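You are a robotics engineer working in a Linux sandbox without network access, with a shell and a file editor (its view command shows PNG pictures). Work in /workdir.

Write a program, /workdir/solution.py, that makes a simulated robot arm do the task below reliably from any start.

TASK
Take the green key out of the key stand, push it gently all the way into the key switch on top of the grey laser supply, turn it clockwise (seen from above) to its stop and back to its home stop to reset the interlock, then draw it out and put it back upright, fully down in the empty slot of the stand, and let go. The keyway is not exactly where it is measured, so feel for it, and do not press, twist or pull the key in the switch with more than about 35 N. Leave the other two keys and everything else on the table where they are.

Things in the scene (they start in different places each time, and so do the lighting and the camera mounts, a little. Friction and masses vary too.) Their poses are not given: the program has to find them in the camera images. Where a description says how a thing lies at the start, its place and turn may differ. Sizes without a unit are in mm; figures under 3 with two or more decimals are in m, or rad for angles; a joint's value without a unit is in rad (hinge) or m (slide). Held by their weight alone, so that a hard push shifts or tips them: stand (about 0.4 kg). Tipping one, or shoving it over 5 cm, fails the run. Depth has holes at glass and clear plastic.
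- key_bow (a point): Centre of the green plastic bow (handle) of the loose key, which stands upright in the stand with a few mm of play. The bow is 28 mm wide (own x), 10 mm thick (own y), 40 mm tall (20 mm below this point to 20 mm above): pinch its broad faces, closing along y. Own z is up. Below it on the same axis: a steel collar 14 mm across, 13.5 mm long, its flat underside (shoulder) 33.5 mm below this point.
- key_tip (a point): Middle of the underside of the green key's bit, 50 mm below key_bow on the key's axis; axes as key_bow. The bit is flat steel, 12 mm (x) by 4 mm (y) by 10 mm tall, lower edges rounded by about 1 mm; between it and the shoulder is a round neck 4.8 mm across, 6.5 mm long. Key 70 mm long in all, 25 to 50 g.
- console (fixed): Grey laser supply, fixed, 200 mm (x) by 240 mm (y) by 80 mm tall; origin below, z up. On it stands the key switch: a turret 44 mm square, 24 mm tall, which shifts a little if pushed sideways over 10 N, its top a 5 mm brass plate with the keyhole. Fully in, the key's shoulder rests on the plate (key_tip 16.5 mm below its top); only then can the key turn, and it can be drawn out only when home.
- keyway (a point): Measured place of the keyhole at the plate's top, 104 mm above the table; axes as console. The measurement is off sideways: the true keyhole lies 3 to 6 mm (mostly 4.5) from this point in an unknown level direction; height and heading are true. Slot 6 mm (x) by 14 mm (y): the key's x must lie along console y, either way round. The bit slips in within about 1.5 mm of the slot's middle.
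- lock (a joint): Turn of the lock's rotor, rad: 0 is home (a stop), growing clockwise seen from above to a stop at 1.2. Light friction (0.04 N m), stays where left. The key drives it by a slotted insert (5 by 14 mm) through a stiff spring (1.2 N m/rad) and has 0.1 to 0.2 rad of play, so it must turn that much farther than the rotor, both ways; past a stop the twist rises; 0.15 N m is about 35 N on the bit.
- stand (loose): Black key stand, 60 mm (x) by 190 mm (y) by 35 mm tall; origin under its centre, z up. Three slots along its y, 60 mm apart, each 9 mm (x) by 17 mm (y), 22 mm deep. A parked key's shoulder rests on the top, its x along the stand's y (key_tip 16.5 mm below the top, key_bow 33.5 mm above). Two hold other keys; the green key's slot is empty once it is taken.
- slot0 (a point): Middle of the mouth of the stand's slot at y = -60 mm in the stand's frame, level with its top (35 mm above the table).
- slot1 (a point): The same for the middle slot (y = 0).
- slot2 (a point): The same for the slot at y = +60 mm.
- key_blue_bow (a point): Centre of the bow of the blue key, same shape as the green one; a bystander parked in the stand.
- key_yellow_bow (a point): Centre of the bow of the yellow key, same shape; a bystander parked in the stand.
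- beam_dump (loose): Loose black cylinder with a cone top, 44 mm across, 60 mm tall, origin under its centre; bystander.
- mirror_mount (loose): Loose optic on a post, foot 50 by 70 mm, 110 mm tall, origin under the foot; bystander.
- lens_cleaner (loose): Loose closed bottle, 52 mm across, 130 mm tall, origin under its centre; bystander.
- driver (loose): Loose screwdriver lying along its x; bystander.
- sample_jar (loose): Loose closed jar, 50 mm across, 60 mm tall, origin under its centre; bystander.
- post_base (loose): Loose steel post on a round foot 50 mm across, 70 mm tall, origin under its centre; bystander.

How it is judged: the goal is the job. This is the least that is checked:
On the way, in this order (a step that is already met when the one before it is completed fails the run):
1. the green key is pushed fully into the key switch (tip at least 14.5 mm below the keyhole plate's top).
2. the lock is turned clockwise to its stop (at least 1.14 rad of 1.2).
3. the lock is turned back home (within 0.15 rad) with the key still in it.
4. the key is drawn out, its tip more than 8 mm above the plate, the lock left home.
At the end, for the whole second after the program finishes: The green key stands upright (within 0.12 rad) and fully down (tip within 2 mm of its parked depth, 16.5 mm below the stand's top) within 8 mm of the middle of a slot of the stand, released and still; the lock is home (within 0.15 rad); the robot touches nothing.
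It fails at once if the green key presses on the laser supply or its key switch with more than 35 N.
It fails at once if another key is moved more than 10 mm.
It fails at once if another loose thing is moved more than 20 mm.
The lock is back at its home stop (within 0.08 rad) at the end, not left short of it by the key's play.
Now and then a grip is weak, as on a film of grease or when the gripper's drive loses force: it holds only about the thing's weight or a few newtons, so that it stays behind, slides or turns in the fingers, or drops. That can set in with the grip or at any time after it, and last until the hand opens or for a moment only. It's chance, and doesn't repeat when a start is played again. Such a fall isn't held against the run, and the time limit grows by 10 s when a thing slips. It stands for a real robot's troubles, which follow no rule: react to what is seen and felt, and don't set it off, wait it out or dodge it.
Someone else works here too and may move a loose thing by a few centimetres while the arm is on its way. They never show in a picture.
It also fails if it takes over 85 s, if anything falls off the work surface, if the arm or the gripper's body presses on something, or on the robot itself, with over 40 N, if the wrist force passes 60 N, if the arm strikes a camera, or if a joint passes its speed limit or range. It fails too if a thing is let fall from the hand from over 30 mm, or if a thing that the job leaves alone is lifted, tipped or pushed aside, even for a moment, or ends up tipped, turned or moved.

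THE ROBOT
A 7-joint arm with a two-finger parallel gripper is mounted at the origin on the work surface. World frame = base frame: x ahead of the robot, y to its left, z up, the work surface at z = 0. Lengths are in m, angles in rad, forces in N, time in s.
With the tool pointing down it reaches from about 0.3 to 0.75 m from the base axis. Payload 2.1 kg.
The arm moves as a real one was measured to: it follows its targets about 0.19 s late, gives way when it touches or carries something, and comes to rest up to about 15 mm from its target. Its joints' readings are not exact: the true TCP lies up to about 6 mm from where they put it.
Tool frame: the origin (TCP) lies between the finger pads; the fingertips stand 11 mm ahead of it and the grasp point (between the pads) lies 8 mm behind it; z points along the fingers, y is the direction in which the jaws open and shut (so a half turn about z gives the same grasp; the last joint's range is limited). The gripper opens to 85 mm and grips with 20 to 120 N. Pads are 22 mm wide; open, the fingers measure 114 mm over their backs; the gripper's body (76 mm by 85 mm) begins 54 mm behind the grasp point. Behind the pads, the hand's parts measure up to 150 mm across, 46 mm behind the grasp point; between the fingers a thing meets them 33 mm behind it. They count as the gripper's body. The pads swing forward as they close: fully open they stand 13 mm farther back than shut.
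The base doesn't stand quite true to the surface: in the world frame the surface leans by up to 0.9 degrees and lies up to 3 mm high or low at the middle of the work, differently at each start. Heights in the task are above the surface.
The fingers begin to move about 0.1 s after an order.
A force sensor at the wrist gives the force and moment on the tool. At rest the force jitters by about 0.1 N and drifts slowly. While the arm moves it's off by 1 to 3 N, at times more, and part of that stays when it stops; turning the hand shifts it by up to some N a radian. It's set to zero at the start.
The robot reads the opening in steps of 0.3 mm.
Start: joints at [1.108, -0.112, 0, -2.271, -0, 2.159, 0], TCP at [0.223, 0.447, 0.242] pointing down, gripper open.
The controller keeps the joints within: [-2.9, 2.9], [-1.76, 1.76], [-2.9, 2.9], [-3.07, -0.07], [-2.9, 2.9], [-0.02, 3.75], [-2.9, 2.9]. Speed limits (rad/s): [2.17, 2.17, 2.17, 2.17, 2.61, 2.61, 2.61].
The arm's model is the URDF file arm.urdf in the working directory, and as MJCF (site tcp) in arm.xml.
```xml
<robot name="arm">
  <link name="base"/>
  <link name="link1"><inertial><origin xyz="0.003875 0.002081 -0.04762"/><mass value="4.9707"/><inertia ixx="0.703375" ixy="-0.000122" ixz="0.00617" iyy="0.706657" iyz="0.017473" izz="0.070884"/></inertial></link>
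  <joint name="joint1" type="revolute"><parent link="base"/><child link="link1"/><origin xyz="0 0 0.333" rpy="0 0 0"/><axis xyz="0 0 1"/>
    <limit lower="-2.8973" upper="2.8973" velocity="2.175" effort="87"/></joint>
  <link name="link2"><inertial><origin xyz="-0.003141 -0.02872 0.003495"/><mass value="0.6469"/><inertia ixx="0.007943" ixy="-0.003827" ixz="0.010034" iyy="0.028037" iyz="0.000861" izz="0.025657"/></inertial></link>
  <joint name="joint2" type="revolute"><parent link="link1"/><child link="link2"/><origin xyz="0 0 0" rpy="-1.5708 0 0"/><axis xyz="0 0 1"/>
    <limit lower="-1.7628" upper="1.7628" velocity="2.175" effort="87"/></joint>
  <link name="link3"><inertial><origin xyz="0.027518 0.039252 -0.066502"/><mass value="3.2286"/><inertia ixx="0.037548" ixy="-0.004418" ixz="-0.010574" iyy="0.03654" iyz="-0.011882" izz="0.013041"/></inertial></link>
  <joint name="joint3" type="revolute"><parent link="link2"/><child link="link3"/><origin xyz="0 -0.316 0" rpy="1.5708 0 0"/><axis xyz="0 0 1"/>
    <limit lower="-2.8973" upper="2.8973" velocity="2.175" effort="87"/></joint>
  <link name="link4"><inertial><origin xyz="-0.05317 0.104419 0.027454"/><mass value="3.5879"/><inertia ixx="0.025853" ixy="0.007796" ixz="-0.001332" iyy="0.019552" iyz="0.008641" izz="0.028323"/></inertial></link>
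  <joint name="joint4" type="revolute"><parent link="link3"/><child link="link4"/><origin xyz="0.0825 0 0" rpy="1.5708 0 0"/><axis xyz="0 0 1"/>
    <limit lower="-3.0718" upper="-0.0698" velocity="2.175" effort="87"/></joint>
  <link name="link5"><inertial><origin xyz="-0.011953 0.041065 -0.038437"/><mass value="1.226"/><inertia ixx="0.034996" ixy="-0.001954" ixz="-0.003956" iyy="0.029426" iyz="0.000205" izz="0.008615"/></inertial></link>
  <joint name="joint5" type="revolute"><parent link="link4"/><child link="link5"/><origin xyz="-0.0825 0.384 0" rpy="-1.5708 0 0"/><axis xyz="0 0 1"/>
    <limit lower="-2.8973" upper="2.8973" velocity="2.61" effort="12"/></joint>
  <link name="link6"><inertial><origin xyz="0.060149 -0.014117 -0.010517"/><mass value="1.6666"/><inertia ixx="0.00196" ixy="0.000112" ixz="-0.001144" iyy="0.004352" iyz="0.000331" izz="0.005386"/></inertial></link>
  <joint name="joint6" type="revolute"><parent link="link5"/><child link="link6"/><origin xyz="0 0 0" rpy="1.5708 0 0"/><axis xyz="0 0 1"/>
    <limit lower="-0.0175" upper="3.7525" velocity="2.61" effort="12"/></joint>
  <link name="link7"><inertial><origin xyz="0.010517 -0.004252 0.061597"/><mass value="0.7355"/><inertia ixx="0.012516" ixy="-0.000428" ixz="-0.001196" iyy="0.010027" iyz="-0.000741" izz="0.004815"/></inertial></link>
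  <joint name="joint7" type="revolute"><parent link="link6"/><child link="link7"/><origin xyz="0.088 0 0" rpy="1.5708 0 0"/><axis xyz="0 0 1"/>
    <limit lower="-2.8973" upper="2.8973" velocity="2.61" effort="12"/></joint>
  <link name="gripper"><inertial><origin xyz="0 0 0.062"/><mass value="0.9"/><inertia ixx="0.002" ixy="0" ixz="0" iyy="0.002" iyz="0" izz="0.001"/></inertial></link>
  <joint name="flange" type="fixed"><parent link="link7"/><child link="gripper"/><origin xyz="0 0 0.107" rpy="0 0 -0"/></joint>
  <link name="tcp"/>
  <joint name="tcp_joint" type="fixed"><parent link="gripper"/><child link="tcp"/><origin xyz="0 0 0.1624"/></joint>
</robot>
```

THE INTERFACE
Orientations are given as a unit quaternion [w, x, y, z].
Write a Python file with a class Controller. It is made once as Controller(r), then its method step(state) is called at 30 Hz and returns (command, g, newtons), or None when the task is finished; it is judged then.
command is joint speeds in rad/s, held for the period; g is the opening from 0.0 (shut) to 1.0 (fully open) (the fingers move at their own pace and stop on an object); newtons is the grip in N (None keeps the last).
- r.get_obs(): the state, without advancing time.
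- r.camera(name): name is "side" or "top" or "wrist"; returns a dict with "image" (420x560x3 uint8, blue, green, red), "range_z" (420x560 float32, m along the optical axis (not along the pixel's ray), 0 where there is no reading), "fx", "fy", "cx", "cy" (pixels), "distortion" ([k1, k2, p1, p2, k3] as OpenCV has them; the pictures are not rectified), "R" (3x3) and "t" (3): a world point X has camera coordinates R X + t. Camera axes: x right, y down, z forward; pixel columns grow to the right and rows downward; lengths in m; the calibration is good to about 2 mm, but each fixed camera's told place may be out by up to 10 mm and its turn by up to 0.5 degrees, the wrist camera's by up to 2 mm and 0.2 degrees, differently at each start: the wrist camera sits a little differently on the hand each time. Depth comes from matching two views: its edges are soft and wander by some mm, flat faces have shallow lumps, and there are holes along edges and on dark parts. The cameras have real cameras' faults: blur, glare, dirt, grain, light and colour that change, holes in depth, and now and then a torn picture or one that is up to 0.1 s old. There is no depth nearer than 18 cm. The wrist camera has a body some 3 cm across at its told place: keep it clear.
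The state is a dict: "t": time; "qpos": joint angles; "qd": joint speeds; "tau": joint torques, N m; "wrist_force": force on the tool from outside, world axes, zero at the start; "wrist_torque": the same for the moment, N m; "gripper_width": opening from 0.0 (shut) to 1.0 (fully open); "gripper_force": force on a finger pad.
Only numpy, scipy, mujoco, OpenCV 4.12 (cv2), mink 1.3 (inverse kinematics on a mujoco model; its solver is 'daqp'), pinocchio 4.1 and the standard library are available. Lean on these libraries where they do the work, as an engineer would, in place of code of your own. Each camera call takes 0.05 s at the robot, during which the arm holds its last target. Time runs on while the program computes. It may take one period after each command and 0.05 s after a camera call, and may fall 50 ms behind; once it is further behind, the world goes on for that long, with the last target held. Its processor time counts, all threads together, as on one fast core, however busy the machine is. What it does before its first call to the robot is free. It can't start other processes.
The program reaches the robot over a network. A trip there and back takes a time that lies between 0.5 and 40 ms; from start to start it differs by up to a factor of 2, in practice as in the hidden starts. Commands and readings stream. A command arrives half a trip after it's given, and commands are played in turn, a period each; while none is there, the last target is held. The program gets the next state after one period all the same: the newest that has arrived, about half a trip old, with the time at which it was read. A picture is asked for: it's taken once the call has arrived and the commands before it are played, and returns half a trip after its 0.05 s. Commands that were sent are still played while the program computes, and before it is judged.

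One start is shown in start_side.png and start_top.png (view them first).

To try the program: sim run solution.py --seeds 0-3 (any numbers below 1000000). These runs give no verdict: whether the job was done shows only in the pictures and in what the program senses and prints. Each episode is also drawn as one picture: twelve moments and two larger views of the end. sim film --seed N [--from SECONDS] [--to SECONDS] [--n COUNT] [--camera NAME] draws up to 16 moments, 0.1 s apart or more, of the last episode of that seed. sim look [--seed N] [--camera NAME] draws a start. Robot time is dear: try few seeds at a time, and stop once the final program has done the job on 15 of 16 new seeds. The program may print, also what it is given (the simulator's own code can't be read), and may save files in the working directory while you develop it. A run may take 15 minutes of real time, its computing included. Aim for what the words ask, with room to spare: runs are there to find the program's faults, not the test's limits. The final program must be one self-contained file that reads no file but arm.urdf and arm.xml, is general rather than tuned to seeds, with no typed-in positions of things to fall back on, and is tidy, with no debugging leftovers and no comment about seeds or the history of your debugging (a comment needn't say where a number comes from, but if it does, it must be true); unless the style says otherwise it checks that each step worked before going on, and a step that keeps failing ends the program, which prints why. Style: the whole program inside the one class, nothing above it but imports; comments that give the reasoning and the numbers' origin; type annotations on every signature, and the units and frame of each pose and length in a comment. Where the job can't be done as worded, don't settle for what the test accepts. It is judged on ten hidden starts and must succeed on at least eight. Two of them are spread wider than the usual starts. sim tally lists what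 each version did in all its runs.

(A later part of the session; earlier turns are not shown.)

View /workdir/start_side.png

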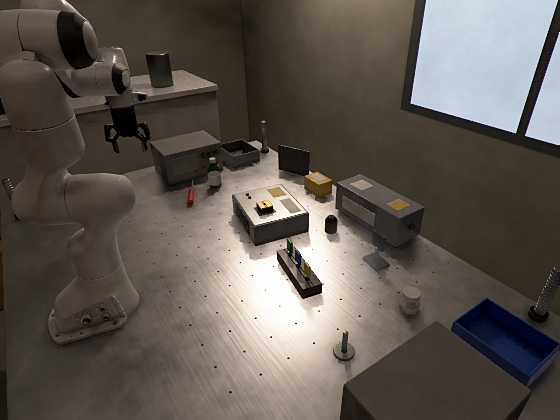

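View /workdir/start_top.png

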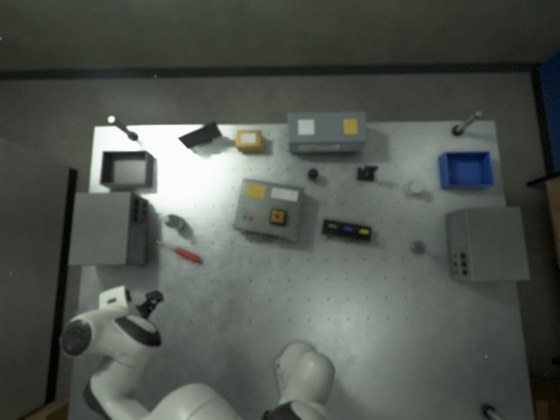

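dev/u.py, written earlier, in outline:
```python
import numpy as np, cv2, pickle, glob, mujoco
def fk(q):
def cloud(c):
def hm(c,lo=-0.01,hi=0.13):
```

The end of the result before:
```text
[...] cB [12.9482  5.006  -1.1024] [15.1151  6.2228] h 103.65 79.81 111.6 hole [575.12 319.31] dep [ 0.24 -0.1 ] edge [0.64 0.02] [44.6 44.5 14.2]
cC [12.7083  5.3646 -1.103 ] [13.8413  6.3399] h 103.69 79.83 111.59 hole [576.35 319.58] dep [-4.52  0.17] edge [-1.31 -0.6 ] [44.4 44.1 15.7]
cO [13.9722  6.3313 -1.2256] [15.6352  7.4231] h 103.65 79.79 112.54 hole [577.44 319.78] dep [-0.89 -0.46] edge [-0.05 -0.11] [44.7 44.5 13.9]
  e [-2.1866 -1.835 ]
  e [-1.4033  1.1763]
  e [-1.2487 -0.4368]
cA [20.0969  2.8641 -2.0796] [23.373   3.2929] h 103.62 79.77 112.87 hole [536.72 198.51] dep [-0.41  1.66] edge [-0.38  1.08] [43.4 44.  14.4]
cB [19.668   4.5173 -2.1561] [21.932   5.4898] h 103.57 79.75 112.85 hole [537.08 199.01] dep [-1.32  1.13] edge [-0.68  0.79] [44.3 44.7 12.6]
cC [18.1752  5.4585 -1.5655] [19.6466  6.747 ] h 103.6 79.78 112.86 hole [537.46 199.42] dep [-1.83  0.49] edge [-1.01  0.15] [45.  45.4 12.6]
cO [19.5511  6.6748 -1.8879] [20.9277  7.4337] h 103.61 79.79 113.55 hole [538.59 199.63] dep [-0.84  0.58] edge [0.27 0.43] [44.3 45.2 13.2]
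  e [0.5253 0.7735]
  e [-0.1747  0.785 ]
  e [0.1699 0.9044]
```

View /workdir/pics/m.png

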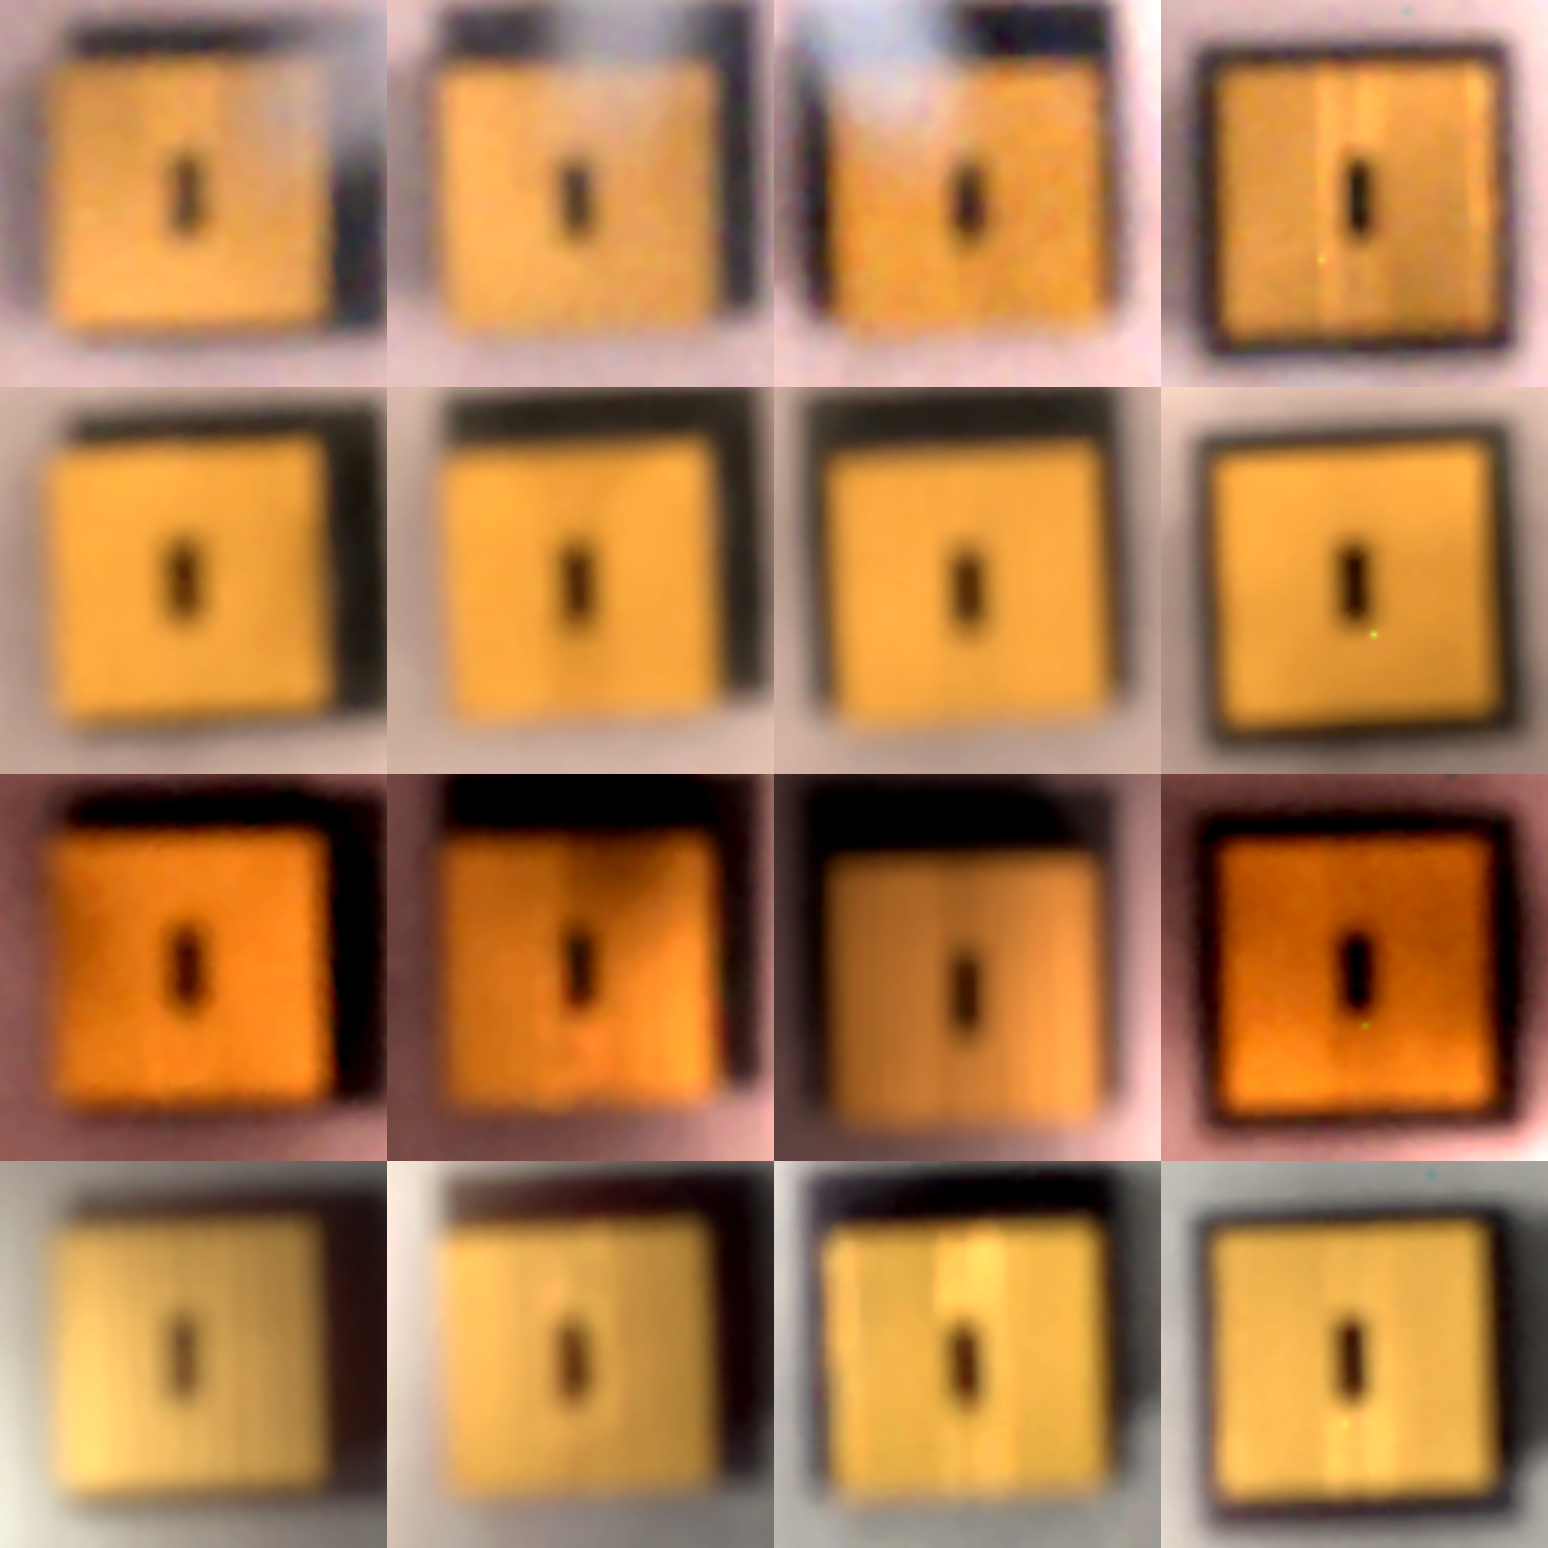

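```bash
cd /workdir; cat > solution.py <<'E'
from typing import Any, Callable, Generator, Optional

import cv2
import mink
import mujoco
import numpy as np
from scipy.optimize import least_squares
from scipy.spatial.transform import Rotation
from scipy.special import expit, ndtr


class Controller:
    """Resets the laser interlock with the green key and puts the key back.

    Units are m, rad, s, N and N m, and the frame is the world's, unless a comment says otherwise.
    A "pose" is [x, y, z, yaw, lean_x, lean_y] in the world frame: a position, the heading of the
    downward tool's x axis, and a level rotation vector that then leans the tool.
    A "socket" is the pose of the mouth of the keyhole or of a slot of the stand, with the
    orientation that the tool has when it holds a key in there.
    The job is written as generators: each bare `yield` lets one control period pass.
    """

    Steps = Generator[None, None, Any]
    Picture = dict[str, Any]
    DT = 1 / 30

    # Sizes from the task (m). Footprints are (along the key's x, across); heights are above the table.
    CONSOLE_SIZE, CONSOLE_TOP = (0.240, 0.200), 0.080
    PLATE_SIZE, PLATE_TOP = (0.044, 0.044), 0.104
    STAND_SIZE, STAND_TOP = (0.190, 0.060), 0.035
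    SLOTS = (-0.060, 0.0, 0.060)  # along the stand, from its middle
    BOW_SIZE = (0.028, 0.010)
    BOW_TOP = 0.0535  # above the key's shoulder
    BLADE = 0.0165  # from the shoulder down to the tip
    LOCK_TRAVEL = 1.2  # rad

    # TCP above the shoulder of the held key (m): the fingertips end 3.5 mm above the collar.
    GRIP_HEIGHT = 0.028
    GRIP_FORCE = 60.0
    STROKE = 0.085  # full opening of the jaws (m)
    AJAR = 0.45  # 38 mm: room for the bow, and the fingers' backs stay clear of bystanders
    # TCP above a face that is looked at (m): just outside the wrist camera's 18 cm blind range.
    LOOK_HEIGHT = 0.055
    # TCP above the table when travelling (m): the key's tip clears the 130 mm bottle.
    TRAVEL_HEIGHT = 0.185

    # Raster of the fixed cameras' height maps: corner (world x, y; m), cell (m), cells. It covers the reach.
    MAP_CORNER, MAP_CELL, MAP_SHAPE = np.array([0.15, -0.65]), 0.005, (150, 260)

    # The arm's servo, fitted to its logged torques: a spring and a damper on each joint, another
    # pair on the TCP (three translations, three turns), dry friction and a mean torque bias.
    JOINT_SPRING = np.diag([40.0, 30, 50, 25, 35, 25, 10])
    JOINT_DAMPER = np.diag([5.0, 7, 5, 5.4, 3, 2, 1.2])
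    TOOL_SPRING = np.diag([400.0, 400, 400, 15, 15, 15])
    TOOL_DAMPER = np.diag([37.0, 37, 37, 2, 2, 2])
    FRICTION = np.array([1.1, 0.95, 0.29, 0.7, 1.09, 0.71, 0.35])
    BIAS = np.array([0.0, -0.33, -0.15, -0.38, 0.0, -0.28, 0.05])
    DELAY = 3  # periods from a command to the reading that shows it, from the same fit
    MAX_SPEED = 1.8  # rad/s, under the lowest joint limit of 2.17

    def __init__(self, r: Any) -> None:
        self.robot = r
        model = mujoco.MjModel.from_xml_path("arm.xml")
        self.planned = mink.Configuration(model)
        self.actual = mink.Configuration(model)
        self.reach_task = mink.FrameTask("tcp", "site", position_cost=1.0, orientation_cost=0.5)
        # The spare degree of freedom goes to keeping joint 3 near zero, the elbow up.
        self.elbow_task = mink.PostureTask(model, cost=[0, 0, 0.02, 0, 0, 0, 0])
        self.elbow_task.set_target(np.zeros(7))
        self.limits = [mink.ConfigurationLimit(model, min_distance_from_limits=0.08)]
        cv2.setNumThreads(1)

        self.state: dict[str, Any] = {}
        self.job = self.do_job()
        self.goal = np.zeros(6)  # pose that the TCP is to have now
        self.tcp = np.zeros(3)  # measured TCP position (world, m)
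        self.axes = np.eye(3)  # measured tool axes, as columns in the world frame
        self.plan: list[np.ndarray] = []  # the latest planned joint angles
        self.target = np.zeros(7)  # the servo's joint target: the sum of all commands
        self.bias = self.BIAS.copy()
        self.touching = False  # in contact, a position error says nothing about the bias
        self.wrenches: list[np.ndarray] = []  # the latest wrist forces and moments (world axes)
        self.tare = np.zeros(6)
        self.opening = 1.0
        self.camera_offset = np.zeros(3)  # wrist camera in the tool frame (m)
        self.shoulder = self.GRIP_HEIGHT  # held key's shoulder ahead of the TCP (tool z, m)

    # ---------------------------------------------------------------- servo

    def step(self, state: dict[str, Any]) -> Optional[tuple[np.ndarray, float, float]]:
        self.state = state
        self.actual.update(state["qpos"])
        frame = self.actual.get_transform_frame_to_world("tcp", "site")
        self.tcp, self.axes = frame.translation(), frame.rotation().as_matrix()
        self.wrenches = self.wrenches[-29:] + [np.r_[state["wrist_force"], state["wrist_torque"]]]
        if not self.plan:
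            self.target = np.array(state["qpos"])
            self.planned.update(self.target)
            self.plan = [self.target] * (self.DELAY + 1)
            self.goal = np.r_[self.tcp, np.arctan2(self.axes[1, 0], self.axes[0, 0]), 0, 0]
        try:
            next(self.job)
        except StopIteration:
            return None
        except RuntimeError as reason:
            self.say(f"giving up: {reason}")
            return None
        return self.track_goal(), self.opening, self.GRIP_FORCE

    def track_goal(self) -> np.ndarray:
        """Joint speeds (rad/s) that bring the TCP to self.goal.

        Dry friction stops the soft servo several mm short, more than the keyhole allows, so its
        target is led by the stretch at which its springs make up for friction, damping and bias.
        """
        self.reach_task.set_target(mink.SE3.from_rotation_and_translation(
            mink.SO3.from_matrix(self.rotation(self.goal)), self.goal[:3]))
        for _ in range(2):
            change = mink.solve_ik(self.planned, [self.reach_task, self.elbow_task], 1.0, "daqp",
                                   damping=1e-5, limits=self.limits)
            self.planned.integrate_inplace(change, 1.0)
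        self.plan = self.plan[1:] + [self.planned.q]
        speed = (self.plan[-1] - self.plan[-2]) / self.DT
        error = self.plan[0] - self.state["qpos"]
        jacobian = self.actual.get_frame_jacobian("tcp", "site")
        spring = self.JOINT_SPRING + jacobian.T @ self.TOOL_SPRING @ jacobian
        damper = self.JOINT_DAMPER + jacobian.T @ self.TOOL_DAMPER @ jacobian
        pull = spring @ error
        # The gains were chosen on a model of the fitted servo, where they track to about 0.4 mm.
        urge = speed / 0.003
        if not self.touching:
            urge += error / 0.001 + 6 * pull / self.FRICTION
            if np.abs(speed).max() < 0.15:
                self.bias += 1.5 * np.clip(pull, -0.5, 0.5) * self.DT
                self.bias = np.clip(self.bias, self.BIAS - 0.9, self.BIAS + 0.9)
        torque = 0.95 * self.FRICTION * np.tanh(urge) + damper @ speed + self.bias
        command = (self.plan[-1] + np.linalg.solve(spring, torque) - self.target) / self.DT
        command /= max(1.0, np.abs(command).max() / self.MAX_SPEED)
        self.target = self.target + command * self.DT
        return command

    def say(self, text: str) -> None:
        print(f"{self.state['t']:5.1f} s: {text}")

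    @staticmethod
    def rotation(pose: np.ndarray) -> np.ndarray:
        """The tool's axes at a pose, as columns in the world frame."""
        return (Rotation.from_rotvec([*pose[4:], 0]) * Rotation.from_euler("xz", [np.pi, pose[3]])).as_matrix()

    def above(self, pose: np.ndarray, height: float, x: float = 0.0, y: float = 0.0) -> np.ndarray:
        """The pose moved back along its tool axis by height, and along its tool x and y (m)."""
        return pose + np.r_[self.rotation(pose) @ [x, y, -height], 0, 0, 0]

    def height_over(self, pose: np.ndarray) -> float:
        """How far the TCP stands back from a pose, along that pose's tool axis (m)."""
        return float((pose[:3] - self.tcp) @ self.rotation(pose)[:, 2])

    def felt(self, periods: int = 3) -> np.ndarray:
        """Mean force and moment on the tool since the last tare (world axes)."""
        return np.mean(self.wrenches[-periods:], axis=0) - self.tare

    def gap(self) -> float:
        """Distance between the pads (m)."""
        return self.state["gripper_width"] * self.STROKE

    # ---------------------------------------------------------------- free motion

    def wait(self, seconds: float) -> Steps:
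        for _ in range(round(seconds / self.DT)):
            yield

    def move(self, pose: np.ndarray, force_limit: float = 20.0, pace: float = 1.0) -> Steps:
        """Moves straight to a pose with least jerk. Stops and returns False on meeting force_limit."""
        start, way = self.goal.copy(), pose - self.goal
        # At full pace the peaks stay under about 1.2 m/s^2 and 1.4 rad/s.
        turn = np.linalg.norm(way[3:])
        seconds = max(0.2, 2.2 * np.sqrt(np.linalg.norm(way[:3])), 3.6 * np.linalg.norm(way[:3]),
                      1.35 * turn, np.sqrt(turn)) / pace
        for s in np.linspace(0, 1, round(seconds / self.DT) + 1)[1:]:
            self.goal = start + way * s ** 3 * (10 - 15 * s + 6 * s * s)
            yield
            if np.linalg.norm(self.felt()[:3]) > force_limit:
                self.relax()
                return False
        return True

    def relax(self) -> None:
        """Takes the strain off by making the place where the TCP is its goal."""
        self.goal = np.r_[self.tcp, self.goal[3:]]

    def go(self, pose: np.ndarray, tolerance: Optional[float] = None) -> Steps:
        """Moves through free space and, given a tolerance (m), comes to rest that near the pose."""
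        if not (yield from self.move(pose)):
            raise RuntimeError("the hand met something on its way")
        if tolerance is not None:
            near = 0
            for _ in range(45):
                yield
                near = near + 1 if np.linalg.norm(self.tcp - pose[:3]) < tolerance else 0
                if near >= 5:
                    break
            self.tare = np.mean(self.wrenches[-4:], axis=0)

    def set_jaws(self, opening: float) -> Steps:
        """Orders an opening (0 to 1) and waits until the fingers have stopped."""
        self.opening = opening
        gaps = []
        while len(gaps) < 9 or (np.ptp(gaps[-4:]) > 0.0004 and len(gaps) < 60):
            gaps.append(self.gap())
            yield

    # ---------------------------------------------------------------- vision

    def look(self, name: str = "wrist") -> Picture:
        """A picture with "eye", the camera's place, and "points" and "colours" of its valid depth (world, m)."""
        picture = dict(self.robot.camera(name))
        picture["K"] = np.array([[picture["fx"], 0, picture["cx"]], [0, picture["fy"], picture["cy"]], [0, 0, 1]])
        rows, columns = np.nonzero(picture["range_z"])
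        rays = cv2.undistortPoints(np.c_[columns, rows].astype(float)[:, None], picture["K"],
                                   np.array(picture["distortion"]))[:, 0]
        depth = picture["range_z"][rows, columns, None]
        picture["points"] = (np.c_[rays * depth, depth] - picture["t"]) @ picture["R"]
        picture["colours"] = picture["image"][rows, columns]
        picture["eye"] = -picture["t"] @ picture["R"]
        return picture

    @staticmethod
    def colours_at(picture: Picture, points: np.ndarray) -> np.ndarray:
        """The picture's colours at a two-dimensional grid of points (world, m), without hot pixels."""
        pixels, _ = cv2.projectPoints(points.reshape(-1, 3), cv2.Rodrigues(picture["R"])[0], picture["t"],
                                      picture["K"], np.array(picture["distortion"]))
        image = cv2.medianBlur(picture["image"], 3).astype(np.float32)
        return cv2.remap(image, pixels.reshape(*points.shape[:2], 2).astype(np.float32), None, cv2.INTER_LINEAR)

    @staticmethod
    def greenness(colours: np.ndarray) -> np.ndarray:
        """Green's lead over red and blue as a share of brightness; the added 12 levels mute dark grain."""
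        blue, green, red = np.moveaxis(colours.astype(np.float32), -1, 0)
        return (green - np.maximum(blue, red)) / (green + 12)

    @staticmethod
    def fit_table(points: np.ndarray) -> np.ndarray:
        """The table as (a, b, c) of z = a x + b y + c (world, m)."""
        # The told errors of table and cameras together keep it within 30 mm of z = 0.
        points = points[np.abs(points[:, 2]) < 0.03][::7]
        if len(points) < 200:
            raise RuntimeError("the table is not to be seen")
        terms = np.c_[points[:, :2], np.ones(len(points))]
        table = np.array([0, 0, np.median(points[:, 2])])
        for band in (0.015, 0.010, 0.006, 0.004):
            close = np.abs(points[:, 2] - terms @ table) < band
            table = np.linalg.lstsq(terms[close], points[close, 2], rcond=None)[0]
        return table

    @staticmethod
    def heights(points: np.ndarray, table: np.ndarray) -> np.ndarray:
        """Heights of world points above the table (m)."""
        return points[..., 2] - points[..., :2] @ table[:2] - table[2]

    @staticmethod
    def outside(xy: np.ndarray, place: np.ndarray, size: tuple[float, float]) -> np.ndarray:
        """How far points lie outside a rectangle at place = (x, y, yaw); negative inside (world, m)."""
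        cos, sin = np.cos(place[2]), np.sin(place[2])
        x, y = xy[..., 0] - place[0], xy[..., 1] - place[1]
        return np.maximum(np.abs(x * cos + y * sin) - size[0] / 2, np.abs(y * cos - x * sin) - size[1] / 2)

    def height_map(self, picture: Picture) -> np.ndarray:
        """Greatest height above the table in each cell of the raster (m), NaN where nothing is seen."""
        cells = np.floor((picture["points"][:, :2] - self.MAP_CORNER) / self.MAP_CELL).astype(int)
        within = np.all((cells >= 0) & (cells < self.MAP_SHAPE), axis=1)
        points = picture["points"][within]
        raster = np.full(self.MAP_SHAPE, np.nan)
        np.fmax.at(raster, tuple(cells[within].T), self.heights(points, self.fit_table(points)))
        return raster

    def find_block(self, maps: list[np.ndarray], size: tuple[float, float], top: float,
                   tallest: float) -> np.ndarray:
        """Rough pose of the top of a free-standing block whose fittings reach up to tallest (m above the table)."""
        # Each camera votes for or against each cell that it sees; shape, unlike colour, is blind to the light.
        seen = np.maximum(sum(np.isfinite(m) for m in maps), 1)
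        block = sum(2.0 * ((m > top - 0.014) & (m < tallest + 0.012)) - np.isfinite(m) for m in maps) / seen
        clear = sum(2.0 * (m < 0.018) - np.isfinite(m) for m in maps) / seen
        half = int(np.hypot(*size) / 2 / self.MAP_CELL) + 8
        grid = np.moveaxis(np.mgrid[-half:half + 1, -half:half + 1], 0, -1) * self.MAP_CELL
        candidates = []
        for yaw in np.arange(0, np.pi, 0.07):
            distance = self.outside(grid, np.array([0, 0, yaw]), size)
            score = sum(cv2.filter2D(votes.astype(np.float32), -1, mask / mask.sum(), borderType=cv2.BORDER_CONSTANT)
                        for votes, mask in ((block, distance < 0), (clear, (distance > 0.004) & (distance < 0.025))))
            candidates.append((score.max() / 2, yaw, np.unravel_index(score.argmax(), score.shape)))
        score, yaw, cell = max(candidates)
        if score < 0.3:
            raise RuntimeError(f"no block of {size[0]} by {size[1]} m is to be seen")
        xy = self.MAP_CORNER + (np.array(cell) + 0.5) * self.MAP_CELL
        return np.r_[xy, top, self.handy_yaw(xy, yaw), 0, 0]

    @staticmethod
    def handy_yaw(xy: np.ndarray, yaw: float) -> float:
        """Of the headings half a turn apart, that which leaves joint 7 room to turn the key at xy (world, m)."""
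        # Pointing down, joint 7 is the bearing less the yaw; this keeps it between -2.5 and 0.65.
        greatest = np.arctan2(xy[1], xy[0]) + 2.5
        return greatest - (greatest - yaw) % np.pi

    def fit_top(self, picture: Picture, guess: np.ndarray, size: tuple[float, float], top: float,
                slack: float) -> Optional[np.ndarray]:
        """Pose of a level rectangular face, top above the table, within slack of the guessed pose (m)."""
        table = self.fit_table(picture["points"])
        place = guess[[0, 1, 3]]
        points = picture["points"]
        heights, eye = self.heights(points, table), picture["eye"]
        on_top = points[np.abs(heights - top) < 0.004]
        on_top = on_top[self.outside(on_top, place, size) < slack]
        if len(on_top) < 60:
            return None
        # A ray that ends lower down has passed the face's level outside the face.
        lower, eye_height = heights < top - 0.006, self.heights(eye, table)
        missed = eye[:2] + (points[lower, :2] - eye[:2]) * ((eye_height - top) / (eye_height - heights[lower]))[:, None]
        xy = np.r_[on_top[:, :2], missed]
        side = np.r_[np.ones(len(on_top)), -np.ones(len(missed))]
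        for band, softness in ((slack, slack / 4), (0.003, 0.0004)):
            edge = np.flatnonzero(np.abs(self.outside(xy, place, size)) < band)
            edge = edge[::1 + len(edge) // 1500]
            if len(edge) < 60:
                return None
            place = least_squares(lambda p: expit(side[edge] * self.outside(xy[edge], p, size) / softness),
                                  place, x_scale=[0.001, 0.001, 0.02], max_nfev=20).x
        if np.mean(self.outside(on_top, place, size) < 0.002) < 0.9:
            return None
        z = np.median(self.heights(on_top, table)) + place[:2] @ table[:2] + table[2]
        return np.r_[place[:2], z, place[2], table[1], -table[0]]

    def find_keyhole(self, picture: Picture, guess: np.ndarray) -> Optional[np.ndarray]:
        """The keyhole's socket: the plate from depth, then the dark slot on it from the colour picture."""
        plate = self.fit_top(picture, guess, self.PLATE_SIZE, self.PLATE_TOP, 0.008)
        if plate is None:
            return None
        plate[3] = guess[3]
        x, y = np.mgrid[-14:14.1:0.7, -10.5:10.6:0.7]  # on the plate, along the tool's axes (mm)
        red = self.colours_at(picture, plate[:3] + np.dstack([x, y]) @ self.rotation(plate)[:, :2].T / 1000)[..., 2]
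        red /= max(np.median(red), 1.0)

        def misfit(p: np.ndarray) -> np.ndarray:
            """A blurred 14 by 6 mm slot at (x0, y0) on unevenly lit brass."""
            x0, y0, blur, darkness, level, slope_x, slope_y = p
            slot = ((ndtr((x - x0 + 7) / blur) - ndtr((x - x0 - 7) / blur))
                    * (ndtr((y - y0 + 3) / blur) - ndtr((y - y0 - 3) / blur)))
            return ((level + slope_x * x + slope_y * y) * (1 - darkness * slot) - red).ravel()

        x0, y0, _, darkness, *_ = least_squares(misfit, [0, 0, 1.2, 0.7, 1, 0, 0], max_nfev=20).x
        if darkness < 0.2 or np.hypot(x0, y0) > 6:
            return plate  # washed out by glare: feeling starts from the plate's middle
        return self.above(plate, 0, x0 / 1000, y0 / 1000)

    def find_switch(self, picture: Picture, console: np.ndarray) -> Optional[np.ndarray]:
        """Rough socket of the keyhole, with the exact heading that the console's long edges give."""
        console = self.fit_top(picture, console, self.CONSOLE_SIZE, self.CONSOLE_TOP, 0.03)
        if console is None:
            return None
        points = picture["points"]
        rise = (console[:3] - points) @ self.rotation(console)[:, 2]
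        plate = points[(np.abs(rise - self.PLATE_TOP + self.CONSOLE_TOP) < 0.004)
                       & (self.outside(points, console[[0, 1, 3]], self.CONSOLE_SIZE) < 0)]
        return np.r_[np.median(plate, axis=0), console[3:]] if len(plate) > 200 else None

    def find_stand(self, picture: Picture, yaw: float) -> Optional[np.ndarray]:
        """Pose of the stand's top, wherever in view it has been put, headed within a quarter turn of yaw."""
        rough = self.find_block([self.height_map(picture)], self.STAND_SIZE, self.STAND_TOP,
                                self.STAND_TOP + self.BOW_TOP)
        rough[3] += np.pi * np.round((yaw - rough[3]) / np.pi)
        return self.fit_top(picture, rough, self.STAND_SIZE, self.STAND_TOP, 0.012)

    def measure(self, what: str, finder: Callable[[Picture], Optional[np.ndarray]]) -> Steps:
        """The pose on which two wrist pictures agree to 1.5 mm, which rules out torn and stale ones."""
        found: list[np.ndarray] = []
        for _ in range(6):
            pose = finder(self.look())
            yield
            if pose is not None:
                for other in found:
                    if np.linalg.norm(pose[:3] - other[:3]) < 0.0015:
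                        return (pose + other) / 2
                found.append(pose)
        raise RuntimeError(f"the wrist camera does not find {what}")

    def overview(self, pose: np.ndarray) -> np.ndarray:
        """The pose at travelling height that puts the wrist camera straight over the given one."""
        view = self.above(pose, 0, *-self.camera_offset[:2])
        view[2] = self.TRAVEL_HEIGHT
        return view

    def green_slot(self, stand: np.ndarray) -> Steps:
        """Which slot holds the green key, as its distance along the stand (m)."""
        for _ in range(4):
            picture = self.look()
            yield
            patch = np.moveaxis(np.mgrid[-0.01:0.0101:0.001, -0.003:0.0031:0.001], 0, -1) @ self.rotation(stand)[:, :2].T
            scores = [np.median(self.greenness(self.colours_at(picture, self.above(stand, self.BOW_TOP, x)[:3] + patch)))
                      for x in self.SLOTS]
            self.say(f"green {np.round(scores,2)}")
            if np.diff(np.sort(scores))[-1] > 0.1:
                return self.SLOTS[np.argmax(scores)]
        raise RuntimeError("no key in the stand is clearly the green one")

    # ---------------------------------------------------------------- contact

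    def comply(self, press: float, speed: float) -> None:
        """One period of giving way sideways while seeking a downward force, no faster than speed (m/s)."""
        force = self.felt()[:3]
        sideways = np.sign(force[:2]) * np.maximum(np.abs(force[:2]) - 1.0, 0)
        self.goal[:2] += np.clip(0.002 * sideways, -0.008, 0.008) * self.DT
        self.goal[:3] += self.rotation(self.goal)[:, 2] * np.clip(0.003 * (press - force[2]), -speed, speed) * self.DT

    def depth_in(self, socket: np.ndarray) -> float:
        """How far the held key's tip is below a socket's mouth (m)."""
        return self.shoulder + self.BLADE - self.height_over(socket)

    def probe(self, socket: np.ndarray) -> Steps:
        """Lowers the key until it meets something. Returns whether it went all the way in."""
        down = self.rotation(socket)[:, 2]
        while self.depth_in(socket) < 0.003:
            self.goal[:3] += down * 0.012 * self.DT
            yield
            if self.felt()[2] > 5.0:
                return False
        pressed = 0
        for _ in range(120):
            self.touching |= np.linalg.norm(self.felt()[:3]) > 2.5
            self.comply(8.0, 0.018)
            yield
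            pressed = pressed + 1 if self.felt()[2] > 4.0 else 0
            if pressed >= 4 and self.depth_in(socket) > self.BLADE - 0.002:
                return True
        return False

    def insert(self, socket: np.ndarray, pitch: float) -> Steps:
        spots = sorted(((x, y) for x in range(-3, 4) for y in range(-3, 4)), key=lambda s: np.hypot(*s))
        for x, y in spots[:21]:
            spot = self.above(socket, 0, x * pitch, y * pitch)
            self.touching = False
            yield from self.go(self.above(spot, self.shoulder + self.BLADE + 0.004), 0.0005)
            self.look()
            seated = yield from self.probe(spot)
            self.say(f"probe {x} {y} {seated} depth {self.depth_in(spot)*1e3:.1f} off {((self.tcp+self.axes[:,2]*.044-socket[:3])@self.rotation(socket)*1e3).round(1)} F {self.felt().round(2)}")
            if seated:
                return
            self.relax()
            self.touching = False
            yield from self.go(self.above(spot, self.shoulder + self.BLADE + 0.003))
        raise RuntimeError("the key does not go in")

    def turn_to_stop(self, sense: int, free: float, limit: float) -> Steps:
        """Turns the key (sense -1: clockwise) briskly to the yaw free, then creeps until the twist rises."""
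        speed = 0.0
        while sense * (limit - self.goal[3]) > 0:
            left = max(sense * (free - self.goal[3]), 0)
            speed = min(speed + 2.5 * self.DT, 0.8, np.sqrt(0.12 ** 2 + 3.0 * left))
            self.goal[3] += sense * speed * self.DT
            self.comply(3.0, 0.004)
            yield
            if -sense * self.felt(4)[5] > 0.085:
                self.say(f"stop at {self.goal[3]-free:.3f}")
                return True
        return False

    def do_job(self) -> Steps:
        self.camera_offset = (self.look()["eye"] - self.tcp) @ self.axes
        maps = [self.height_map(self.look(name)) for name in ("top", "side")]
        console = self.find_block(maps, self.CONSOLE_SIZE, self.CONSOLE_TOP, self.PLATE_TOP)
        stand = self.find_block(maps, self.STAND_SIZE, self.STAND_TOP, self.STAND_TOP + self.BOW_TOP)
        yield from self.go(self.above(console, 0.14), 0.003)
        lock = yield from self.measure("the key switch", lambda p: self.find_switch(p, console))
        yield from self.go(self.above(lock, self.LOOK_HEIGHT), 0.002)
        lock = yield from self.measure("the keyhole", lambda p: self.find_keyhole(p, lock))
        yield from self.go(self.above(lock, self.TRAVEL_HEIGHT - self.PLATE_TOP))
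        yield from self.go(self.overview(stand), 0.003)
        stand = yield from self.measure("the stand", lambda p: self.find_stand(p, stand[3]))
        along = yield from self.green_slot(stand)
        slot = self.above(stand, 0, along)
        yield from self.go(self.above(slot, self.BOW_TOP + self.LOOK_HEIGHT), 0.002)
        bow = yield from self.measure("the key", lambda p: self.fit_top(p, slot, self.BOW_SIZE, self.STAND_TOP + self.BOW_TOP, 0.008))
        self.say(f"bow {((bow[:3]-slot[:3])@self.rotation(slot)*1e3).round(1)} {bow[3]-slot[3]:.3f}")
        key = self.above(np.r_[bow[:3], slot[3:]], -self.BOW_TOP)
        self.opening = self.AJAR
        yield from self.go(self.above(key, self.GRIP_HEIGHT), 0.0005)
        self.look()
        yield from self.set_jaws(0.0)
        self.shoulder = self.height_over(key)
        self.say(f"gap {self.gap()*1e3:.1f} {self.state['gripper_force']:.1f} {self.felt().round(2)}")
        self.look()
        yield from self.go(self.above(key, self.GRIP_HEIGHT + 0.01), 0.002)
        self.look()
        yield from self.go(self.above(key, self.TRAVEL_HEIGHT - self.STAND_TOP))
        yield from self.go(self.above(lock, self.TRAVEL_HEIGHT - self.PLATE_TOP))
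        self.look()
        yield from self.insert(lock, 0.002)
        self.look()
        yield from self.turn_to_stop(-1, lock[3] - 1.2, lock[3] - 1.55)
        yield from self.turn_to_stop(1, lock[3], lock[3] + 0.35)
        yield from self.move(np.r_[self.goal[:3], lock[3:]])
        yield from self.wait(0.2)
        self.look()
        for _ in range(120):
            self.comply(-10.0, 0.025)
            yield
            if self.depth_in(lock) < -0.003:
                break
        self.look()
        self.touching = False
        yield from self.go(self.above(lock, self.TRAVEL_HEIGHT - self.PLATE_TOP))
        yield from self.go(self.overview(stand), 0.003)
        stand = yield from self.measure("the stand", lambda p: self.find_stand(p, stand[3]))
        slot = self.above(stand, 0, along)
        yield from self.go(self.above(slot, 0.115))
        yield from self.insert(slot, 0.003)
        yield from self.set_jaws(self.AJAR)
        self.touching = False
        yield from self.go(self.above(slot, self.BOW_TOP + self.LOOK_HEIGHT), 0.002)
        yield from self.set_jaws(1.0)
        bow = yield from self.measure("the key", lambda p: self.fit_top(p, slot, self.BOW_SIZE, self.STAND_TOP + self.BOW_TOP, 0.008))
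        self.say(f"bow {((bow[:3]-slot[:3])@self.rotation(slot)*1e3).round(1)} {bow[3]-slot[3]:.3f}")
E
cat > dev/tail.py <<'E'

import pickle,time
_B=Controller
class Controller(_B):
    def __init__(s,r):
        super().__init__(r);s._log=[];s._pics=[];s._id=str(time.time_ns())[4:14]
    def look(s,name='wrist'):
        import sys
        p=super().look(name);s._pics.append((sys._getframe(1).f_code.co_name,name,{k:v for k,v in p.items() if k not in('points','colours')},s.state,s.goal.copy()));return p
    def step(s,st):
        o=super().step(st);s._log.append((st,s.goal.copy(),s.tcp.copy(),s.axes.copy(),s.felt(1),s.bias.copy(),s.touching))
        if o is None:
            pickle.dump((s._log,s._pics),open(f'data/r_{s._id}.pkl','wb'));print('log',s._id)
        return o
E
cat > dev/run.sh <<'E'
cd /workdir; cat solution.py dev/tail.py $2 > dev/logged.py; sim run dev/logged.py --seeds $1 | grep -v -e drawn -e printed: | sed 's/(forces smoothed.*limit)//'
E
cat > dev/a6.py <<'E'
from u import *
import sys,time;sys.path.insert(0,'.')
from solution import Controller
class R:
    def camera(s,n):return s.c
r=R();C=Controller(r)
def L(c):r.c=c;return C.look()
for f in sorted(glob.glob('data/p[12]_*')):
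    log,pics=pickle.load(open(f,'rb'));P={t:c for t,c,s in pics}
    maps=[C.height_map(L(P[n])) for n in('top','side')]
    con=C.find_block(maps,C.CONSOLE_SIZE,.08,.104);st=C.find_block(maps,C.STAND_SIZE,.035,.0885);print(con,st)
    sw=C.find_switch(L(P.get('c24',P.get('cO'))),con);print(' sw',sw)
    for n in('c18','c18b','cC','cO'):
        if n in P:t=time.process_time();print(' ',n,C.find_keyhole(L(P[n]),sw),C.fit_top(L(P[n]),sw,C.PLATE_SIZE,.104,.008),time.process_time()-t)
    for n in('s20','s15','sO','s16'):
        if n in P:
            p=L(P[n]);s=C.find_stand(p,st[3]);b=[C.fit_top(p,C.above(s,0,x),C.BOW_SIZE,.0885,.008) for x in C.SLOTS]
            print(' ',n,s,*[None if k is None else np.r_[((k-s)[:3]@C.rotation(s)*1e3).round(1),(k-s)[3].round(2)] for k in b])
E
python dev/a6.py
```

```text
[0.4875 0.0875 0.08   1.33   0.     0.    ] [ 0.6325 -0.1775  0.035   1.61    0.      0.    ]
 sw [ 0.4413  0.0511  0.1067  1.3395 -0.0018 -0.0096]
  c18 [ 0.4418  0.0544  0.1067  1.3395  0.     -0.0094] [ 0.4417  0.0535  0.1067  1.3398  0.     -0.0094] 0.38779505999999975
  c18b [ 0.4418  0.0544  0.1067  1.3395 -0.0001 -0.0093] [ 0.4418  0.0536  0.1067  1.3323 -0.0001 -0.0093] 0.3688835140000002
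  s20 [ 0.6251 -0.1824  0.0373  1.6303 -0.0041 -0.0048] [-59.9   0.6 -53.1  -0. ] [ -0.9    0.1  -52.9    0.06] None
  s15 [ 0.6252 -0.1815  0.0373  1.6372 -0.0032 -0.0051] [-60.5    0.5  -53.1    0.02] [ -1.7    0.6  -53.     0.04] None
[0.6725 0.1675 0.08   1.33   0.     0.    ] [ 0.5925 -0.2325  0.035   1.54    0.      0.    ]
 sw [ 0.6326  0.1342  0.1127  1.2939 -0.0038 -0.0134]
  c18 [ 0.6316  0.1372  0.1128  1.2939 -0.0027 -0.0132] [ 0.632   0.1366  0.1128  1.29   -0.0027 -0.0132] 0.3490839189999999
  c18b [ 0.6316  0.1372  0.1128  1.2939 -0.0028 -0.0132] [ 0.6319  0.1363  0.1128  1.2888 -0.0028 -0.0132] 0.3510110329999998
  s20 [ 0.5926 -0.2355  0.0406  1.5748 -0.0057 -0.005 ] [-61.     0.3  -53.2    0.07] [ -1.7    0.4  -53.3    0.01] [ 59.4   -0.4  -53.2    0.02]
  s15 [ 0.5927 -0.2351  0.0407  1.5806 -0.0046 -0.0054] [-60.7    0.4  -53.1    0.01] [ -2.     0.5  -53.3    0.03] [ 58.7    0.2  -53.1   -0.03]
[0.6075 0.1125 0.08   1.61   0.     0.    ] [ 0.5225 -0.1825  0.035   1.68    0.      0.    ]
 sw [ 0.5817  0.0697  0.1073  1.6338 -0.0068 -0.0256]
  c18 [ 0.5813  0.0726  0.1073  1.6338 -0.0055 -0.0254] [ 0.5811  0.0719  0.1073  1.6408 -0.0055 -0.0254] 0.3708543750000004
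  c18b [ 0.5813  0.0726  0.1072  1.6338 -0.0054 -0.0252] [ 0.5812  0.072   0.1072  1.6377 -0.0054 -0.0252] 0.36541593099999936
  s20 [ 0.5192 -0.1817  0.0361  1.7227 -0.0081 -0.019 ] [-61.    -0.2  -52.9    0.01] [ -1.2    0.2  -53.1   -0.13] None
  s15 [ 0.5194 -0.1809  0.0361  1.7197 -0.0067 -0.0195] [-60.4    0.5  -53.1   -0.06] [ -0.9    0.8  -53.    -0.08] None
[0.5175 0.3475 0.08   1.82   0.     0.    ] [ 0.5675 -0.2725  0.035   1.33    0.      0.    ]
 sw [ 0.5096  0.2959  0.1084  1.8539 -0.0077 -0.0015]
  c18 [ 0.5078  0.298   0.1084  1.8539 -0.0066 -0.0009] [ 0.5085  0.2978  0.1085  1.8474 -0.0066 -0.0009] 0.3761188190000002
  c18b [ 0.5078  0.298   0.1085  1.8539 -0.0065 -0.0009] [ 0.5084  0.2977  0.1085  1.8431 -0.0065 -0.0009] 0.36914325200000064
  s20 [ 0.5776 -0.285   0.0396  1.3079 -0.0153  0.0099] [-61.     0.4  -53.3    0.01] [ -1.7    0.1  -52.9    0.03] [ 59.    -0.9  -53.3    0.03]
  s15 [ 0.5779 -0.2841  0.0396  1.3102 -0.0144  0.0094] [-61.     0.3  -53.2    0.04] [ -1.6   0.1 -53.2   0. ] [ 59.1    0.2  -53.2    0.07]
[0.6225 0.2775 0.08   1.47   0.     0.    ] [ 0.6025 -0.2425  0.035   1.89    0.      0.    ]
 sw [ 0.5924  0.236   0.1139  1.5101 -0.0042 -0.0041]
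  cC [ 0.5907  0.2374  0.113   1.5101 -0.0056 -0.0027] [ 0.5912  0.2365  0.113   1.5256 -0.0056 -0.0027] 0.34445534600000016
  cO [ 0.5914  0.2378  0.1139  1.5101 -0.0042 -0.0041] [ 0.5927  0.2374  0.1139  1.5033 -0.0042 -0.0041] 0.36578148800000143
  sO [ 0.6054 -0.2494  0.0434  1.8637 -0.0098  0.0065] [-58.9   -0.   -53.1    0.03] [ -0.1   -0.1  -52.9    0.01] [ 59.4  -0.7 -53.1   0. ]
  s16 [ 0.6036 -0.2496  0.0428  1.8686 -0.01    0.0075] [-60.3    0.2  -53.     0.01] [ -1.1   0.4 -53.1   0. ] [ 57.3    0.2  -53.     0.01]
[0.6525 0.2325 0.08   1.33   0.     0.    ] [ 0.5175 -0.2325  0.035   1.54    0.      0.    ]
 sw [ 0.6241  0.1983  0.1102  1.3349 -0.011  -0.0055]
  cC [ 0.6228  0.1992  0.1093  1.3349 -0.012  -0.0041] [ 0.6231  0.1985  0.1093  1.3222 -0.012  -0.0041] 0.3581171879999978
  cO [ 0.6241  0.1992  0.1102  1.3349 -0.011  -0.0055] [ 0.6243  0.1994  0.1102  1.3334 -0.011  -0.0055] 0.346176456000002
  sO [ 0.5251 -0.2402  0.0426  1.5697 -0.0152  0.0045] [-59.1    0.5  -53.     0.02] [ -0.2    0.3  -53.1   -0.01] [ 58.7    0.   -53.     0.05]
  s16 [ 0.5233 -0.2397  0.0417  1.5739 -0.015   0.0059] [-60.7    0.3  -53.1   -0.01] [ -1.8    0.5  -53.1    0.03] [ 57.4    0.5  -53.1   -0.01]
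[0.6075 0.3575 0.08   1.47   0.     0.    ] [ 0.5775 -0.2975  0.035   1.75    0.      0.    ]
 sw [ 0.578   0.3187  0.1125  1.4543  0.0063 -0.0141]
  cC [ 0.5764  0.3194  0.1116  1.4543  0.0053 -0.0128] [ 0.5769  0.3186  0.1116  1.4592  0.0053 -0.0128] 0.41534117000000137
  cO [ 0.5774  0.3198  0.1125  1.4543  0.0063 -0.0141] [ 0.5779  0.3197  0.1125  1.4527  0.0063 -0.0141] 0.37724291099999974
  sO [ 0.5843 -0.3031  0.0355  1.7637 -0.0011 -0.0014] [-58.7    0.1  -52.8    0.03] [  0.7   -0.3  -53.1    0.01] [ 59.    -0.1  -53.1   -0.03]
  s16 [ 0.5827 -0.3028  0.0347  1.7672 -0.0013 -0.0004] [-60.5   0.1 -53.   -0. ] [ -2.1    0.6  -53.    -0.01] [ 58.2    0.3  -52.9   -0.04]
[0.5675 0.2375 0.08   1.4    0.     0.    ] [ 0.5775 -0.1975  0.035   1.47    0.      0.    ]
 sw [ 0.5379  0.1984  0.1136  1.4227  0.0067 -0.0196]
  cC [ 0.5375  0.1995  0.1129  1.4227  0.0055 -0.0182] [ 0.5371  0.1986  0.1129  1.4207  0.0055 -0.0182] 0.34914897600000216
  cO [ 0.5386  0.1996  0.1136  1.4227  0.0067 -0.0196] [ 0.5382  0.1997  0.1136  1.4285  0.0067 -0.0196] 0.41272799800000115
  sO [ 0.5781 -0.2012  0.0406  1.511   0.0011 -0.0114] [-59.    0.2 -52.9   0. ] [ -0.1    0.   -52.8    0.04] [ 58.9    0.6  -53.    -0.01]
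  s16 [ 0.5764 -0.2015  0.0397  1.5064  0.001  -0.0099] [-60.3   0.5 -52.9   0. ] [ -1.6   -0.2  -53.     0.05] [ 57.7   0.2 -52.8  -0. ]
```

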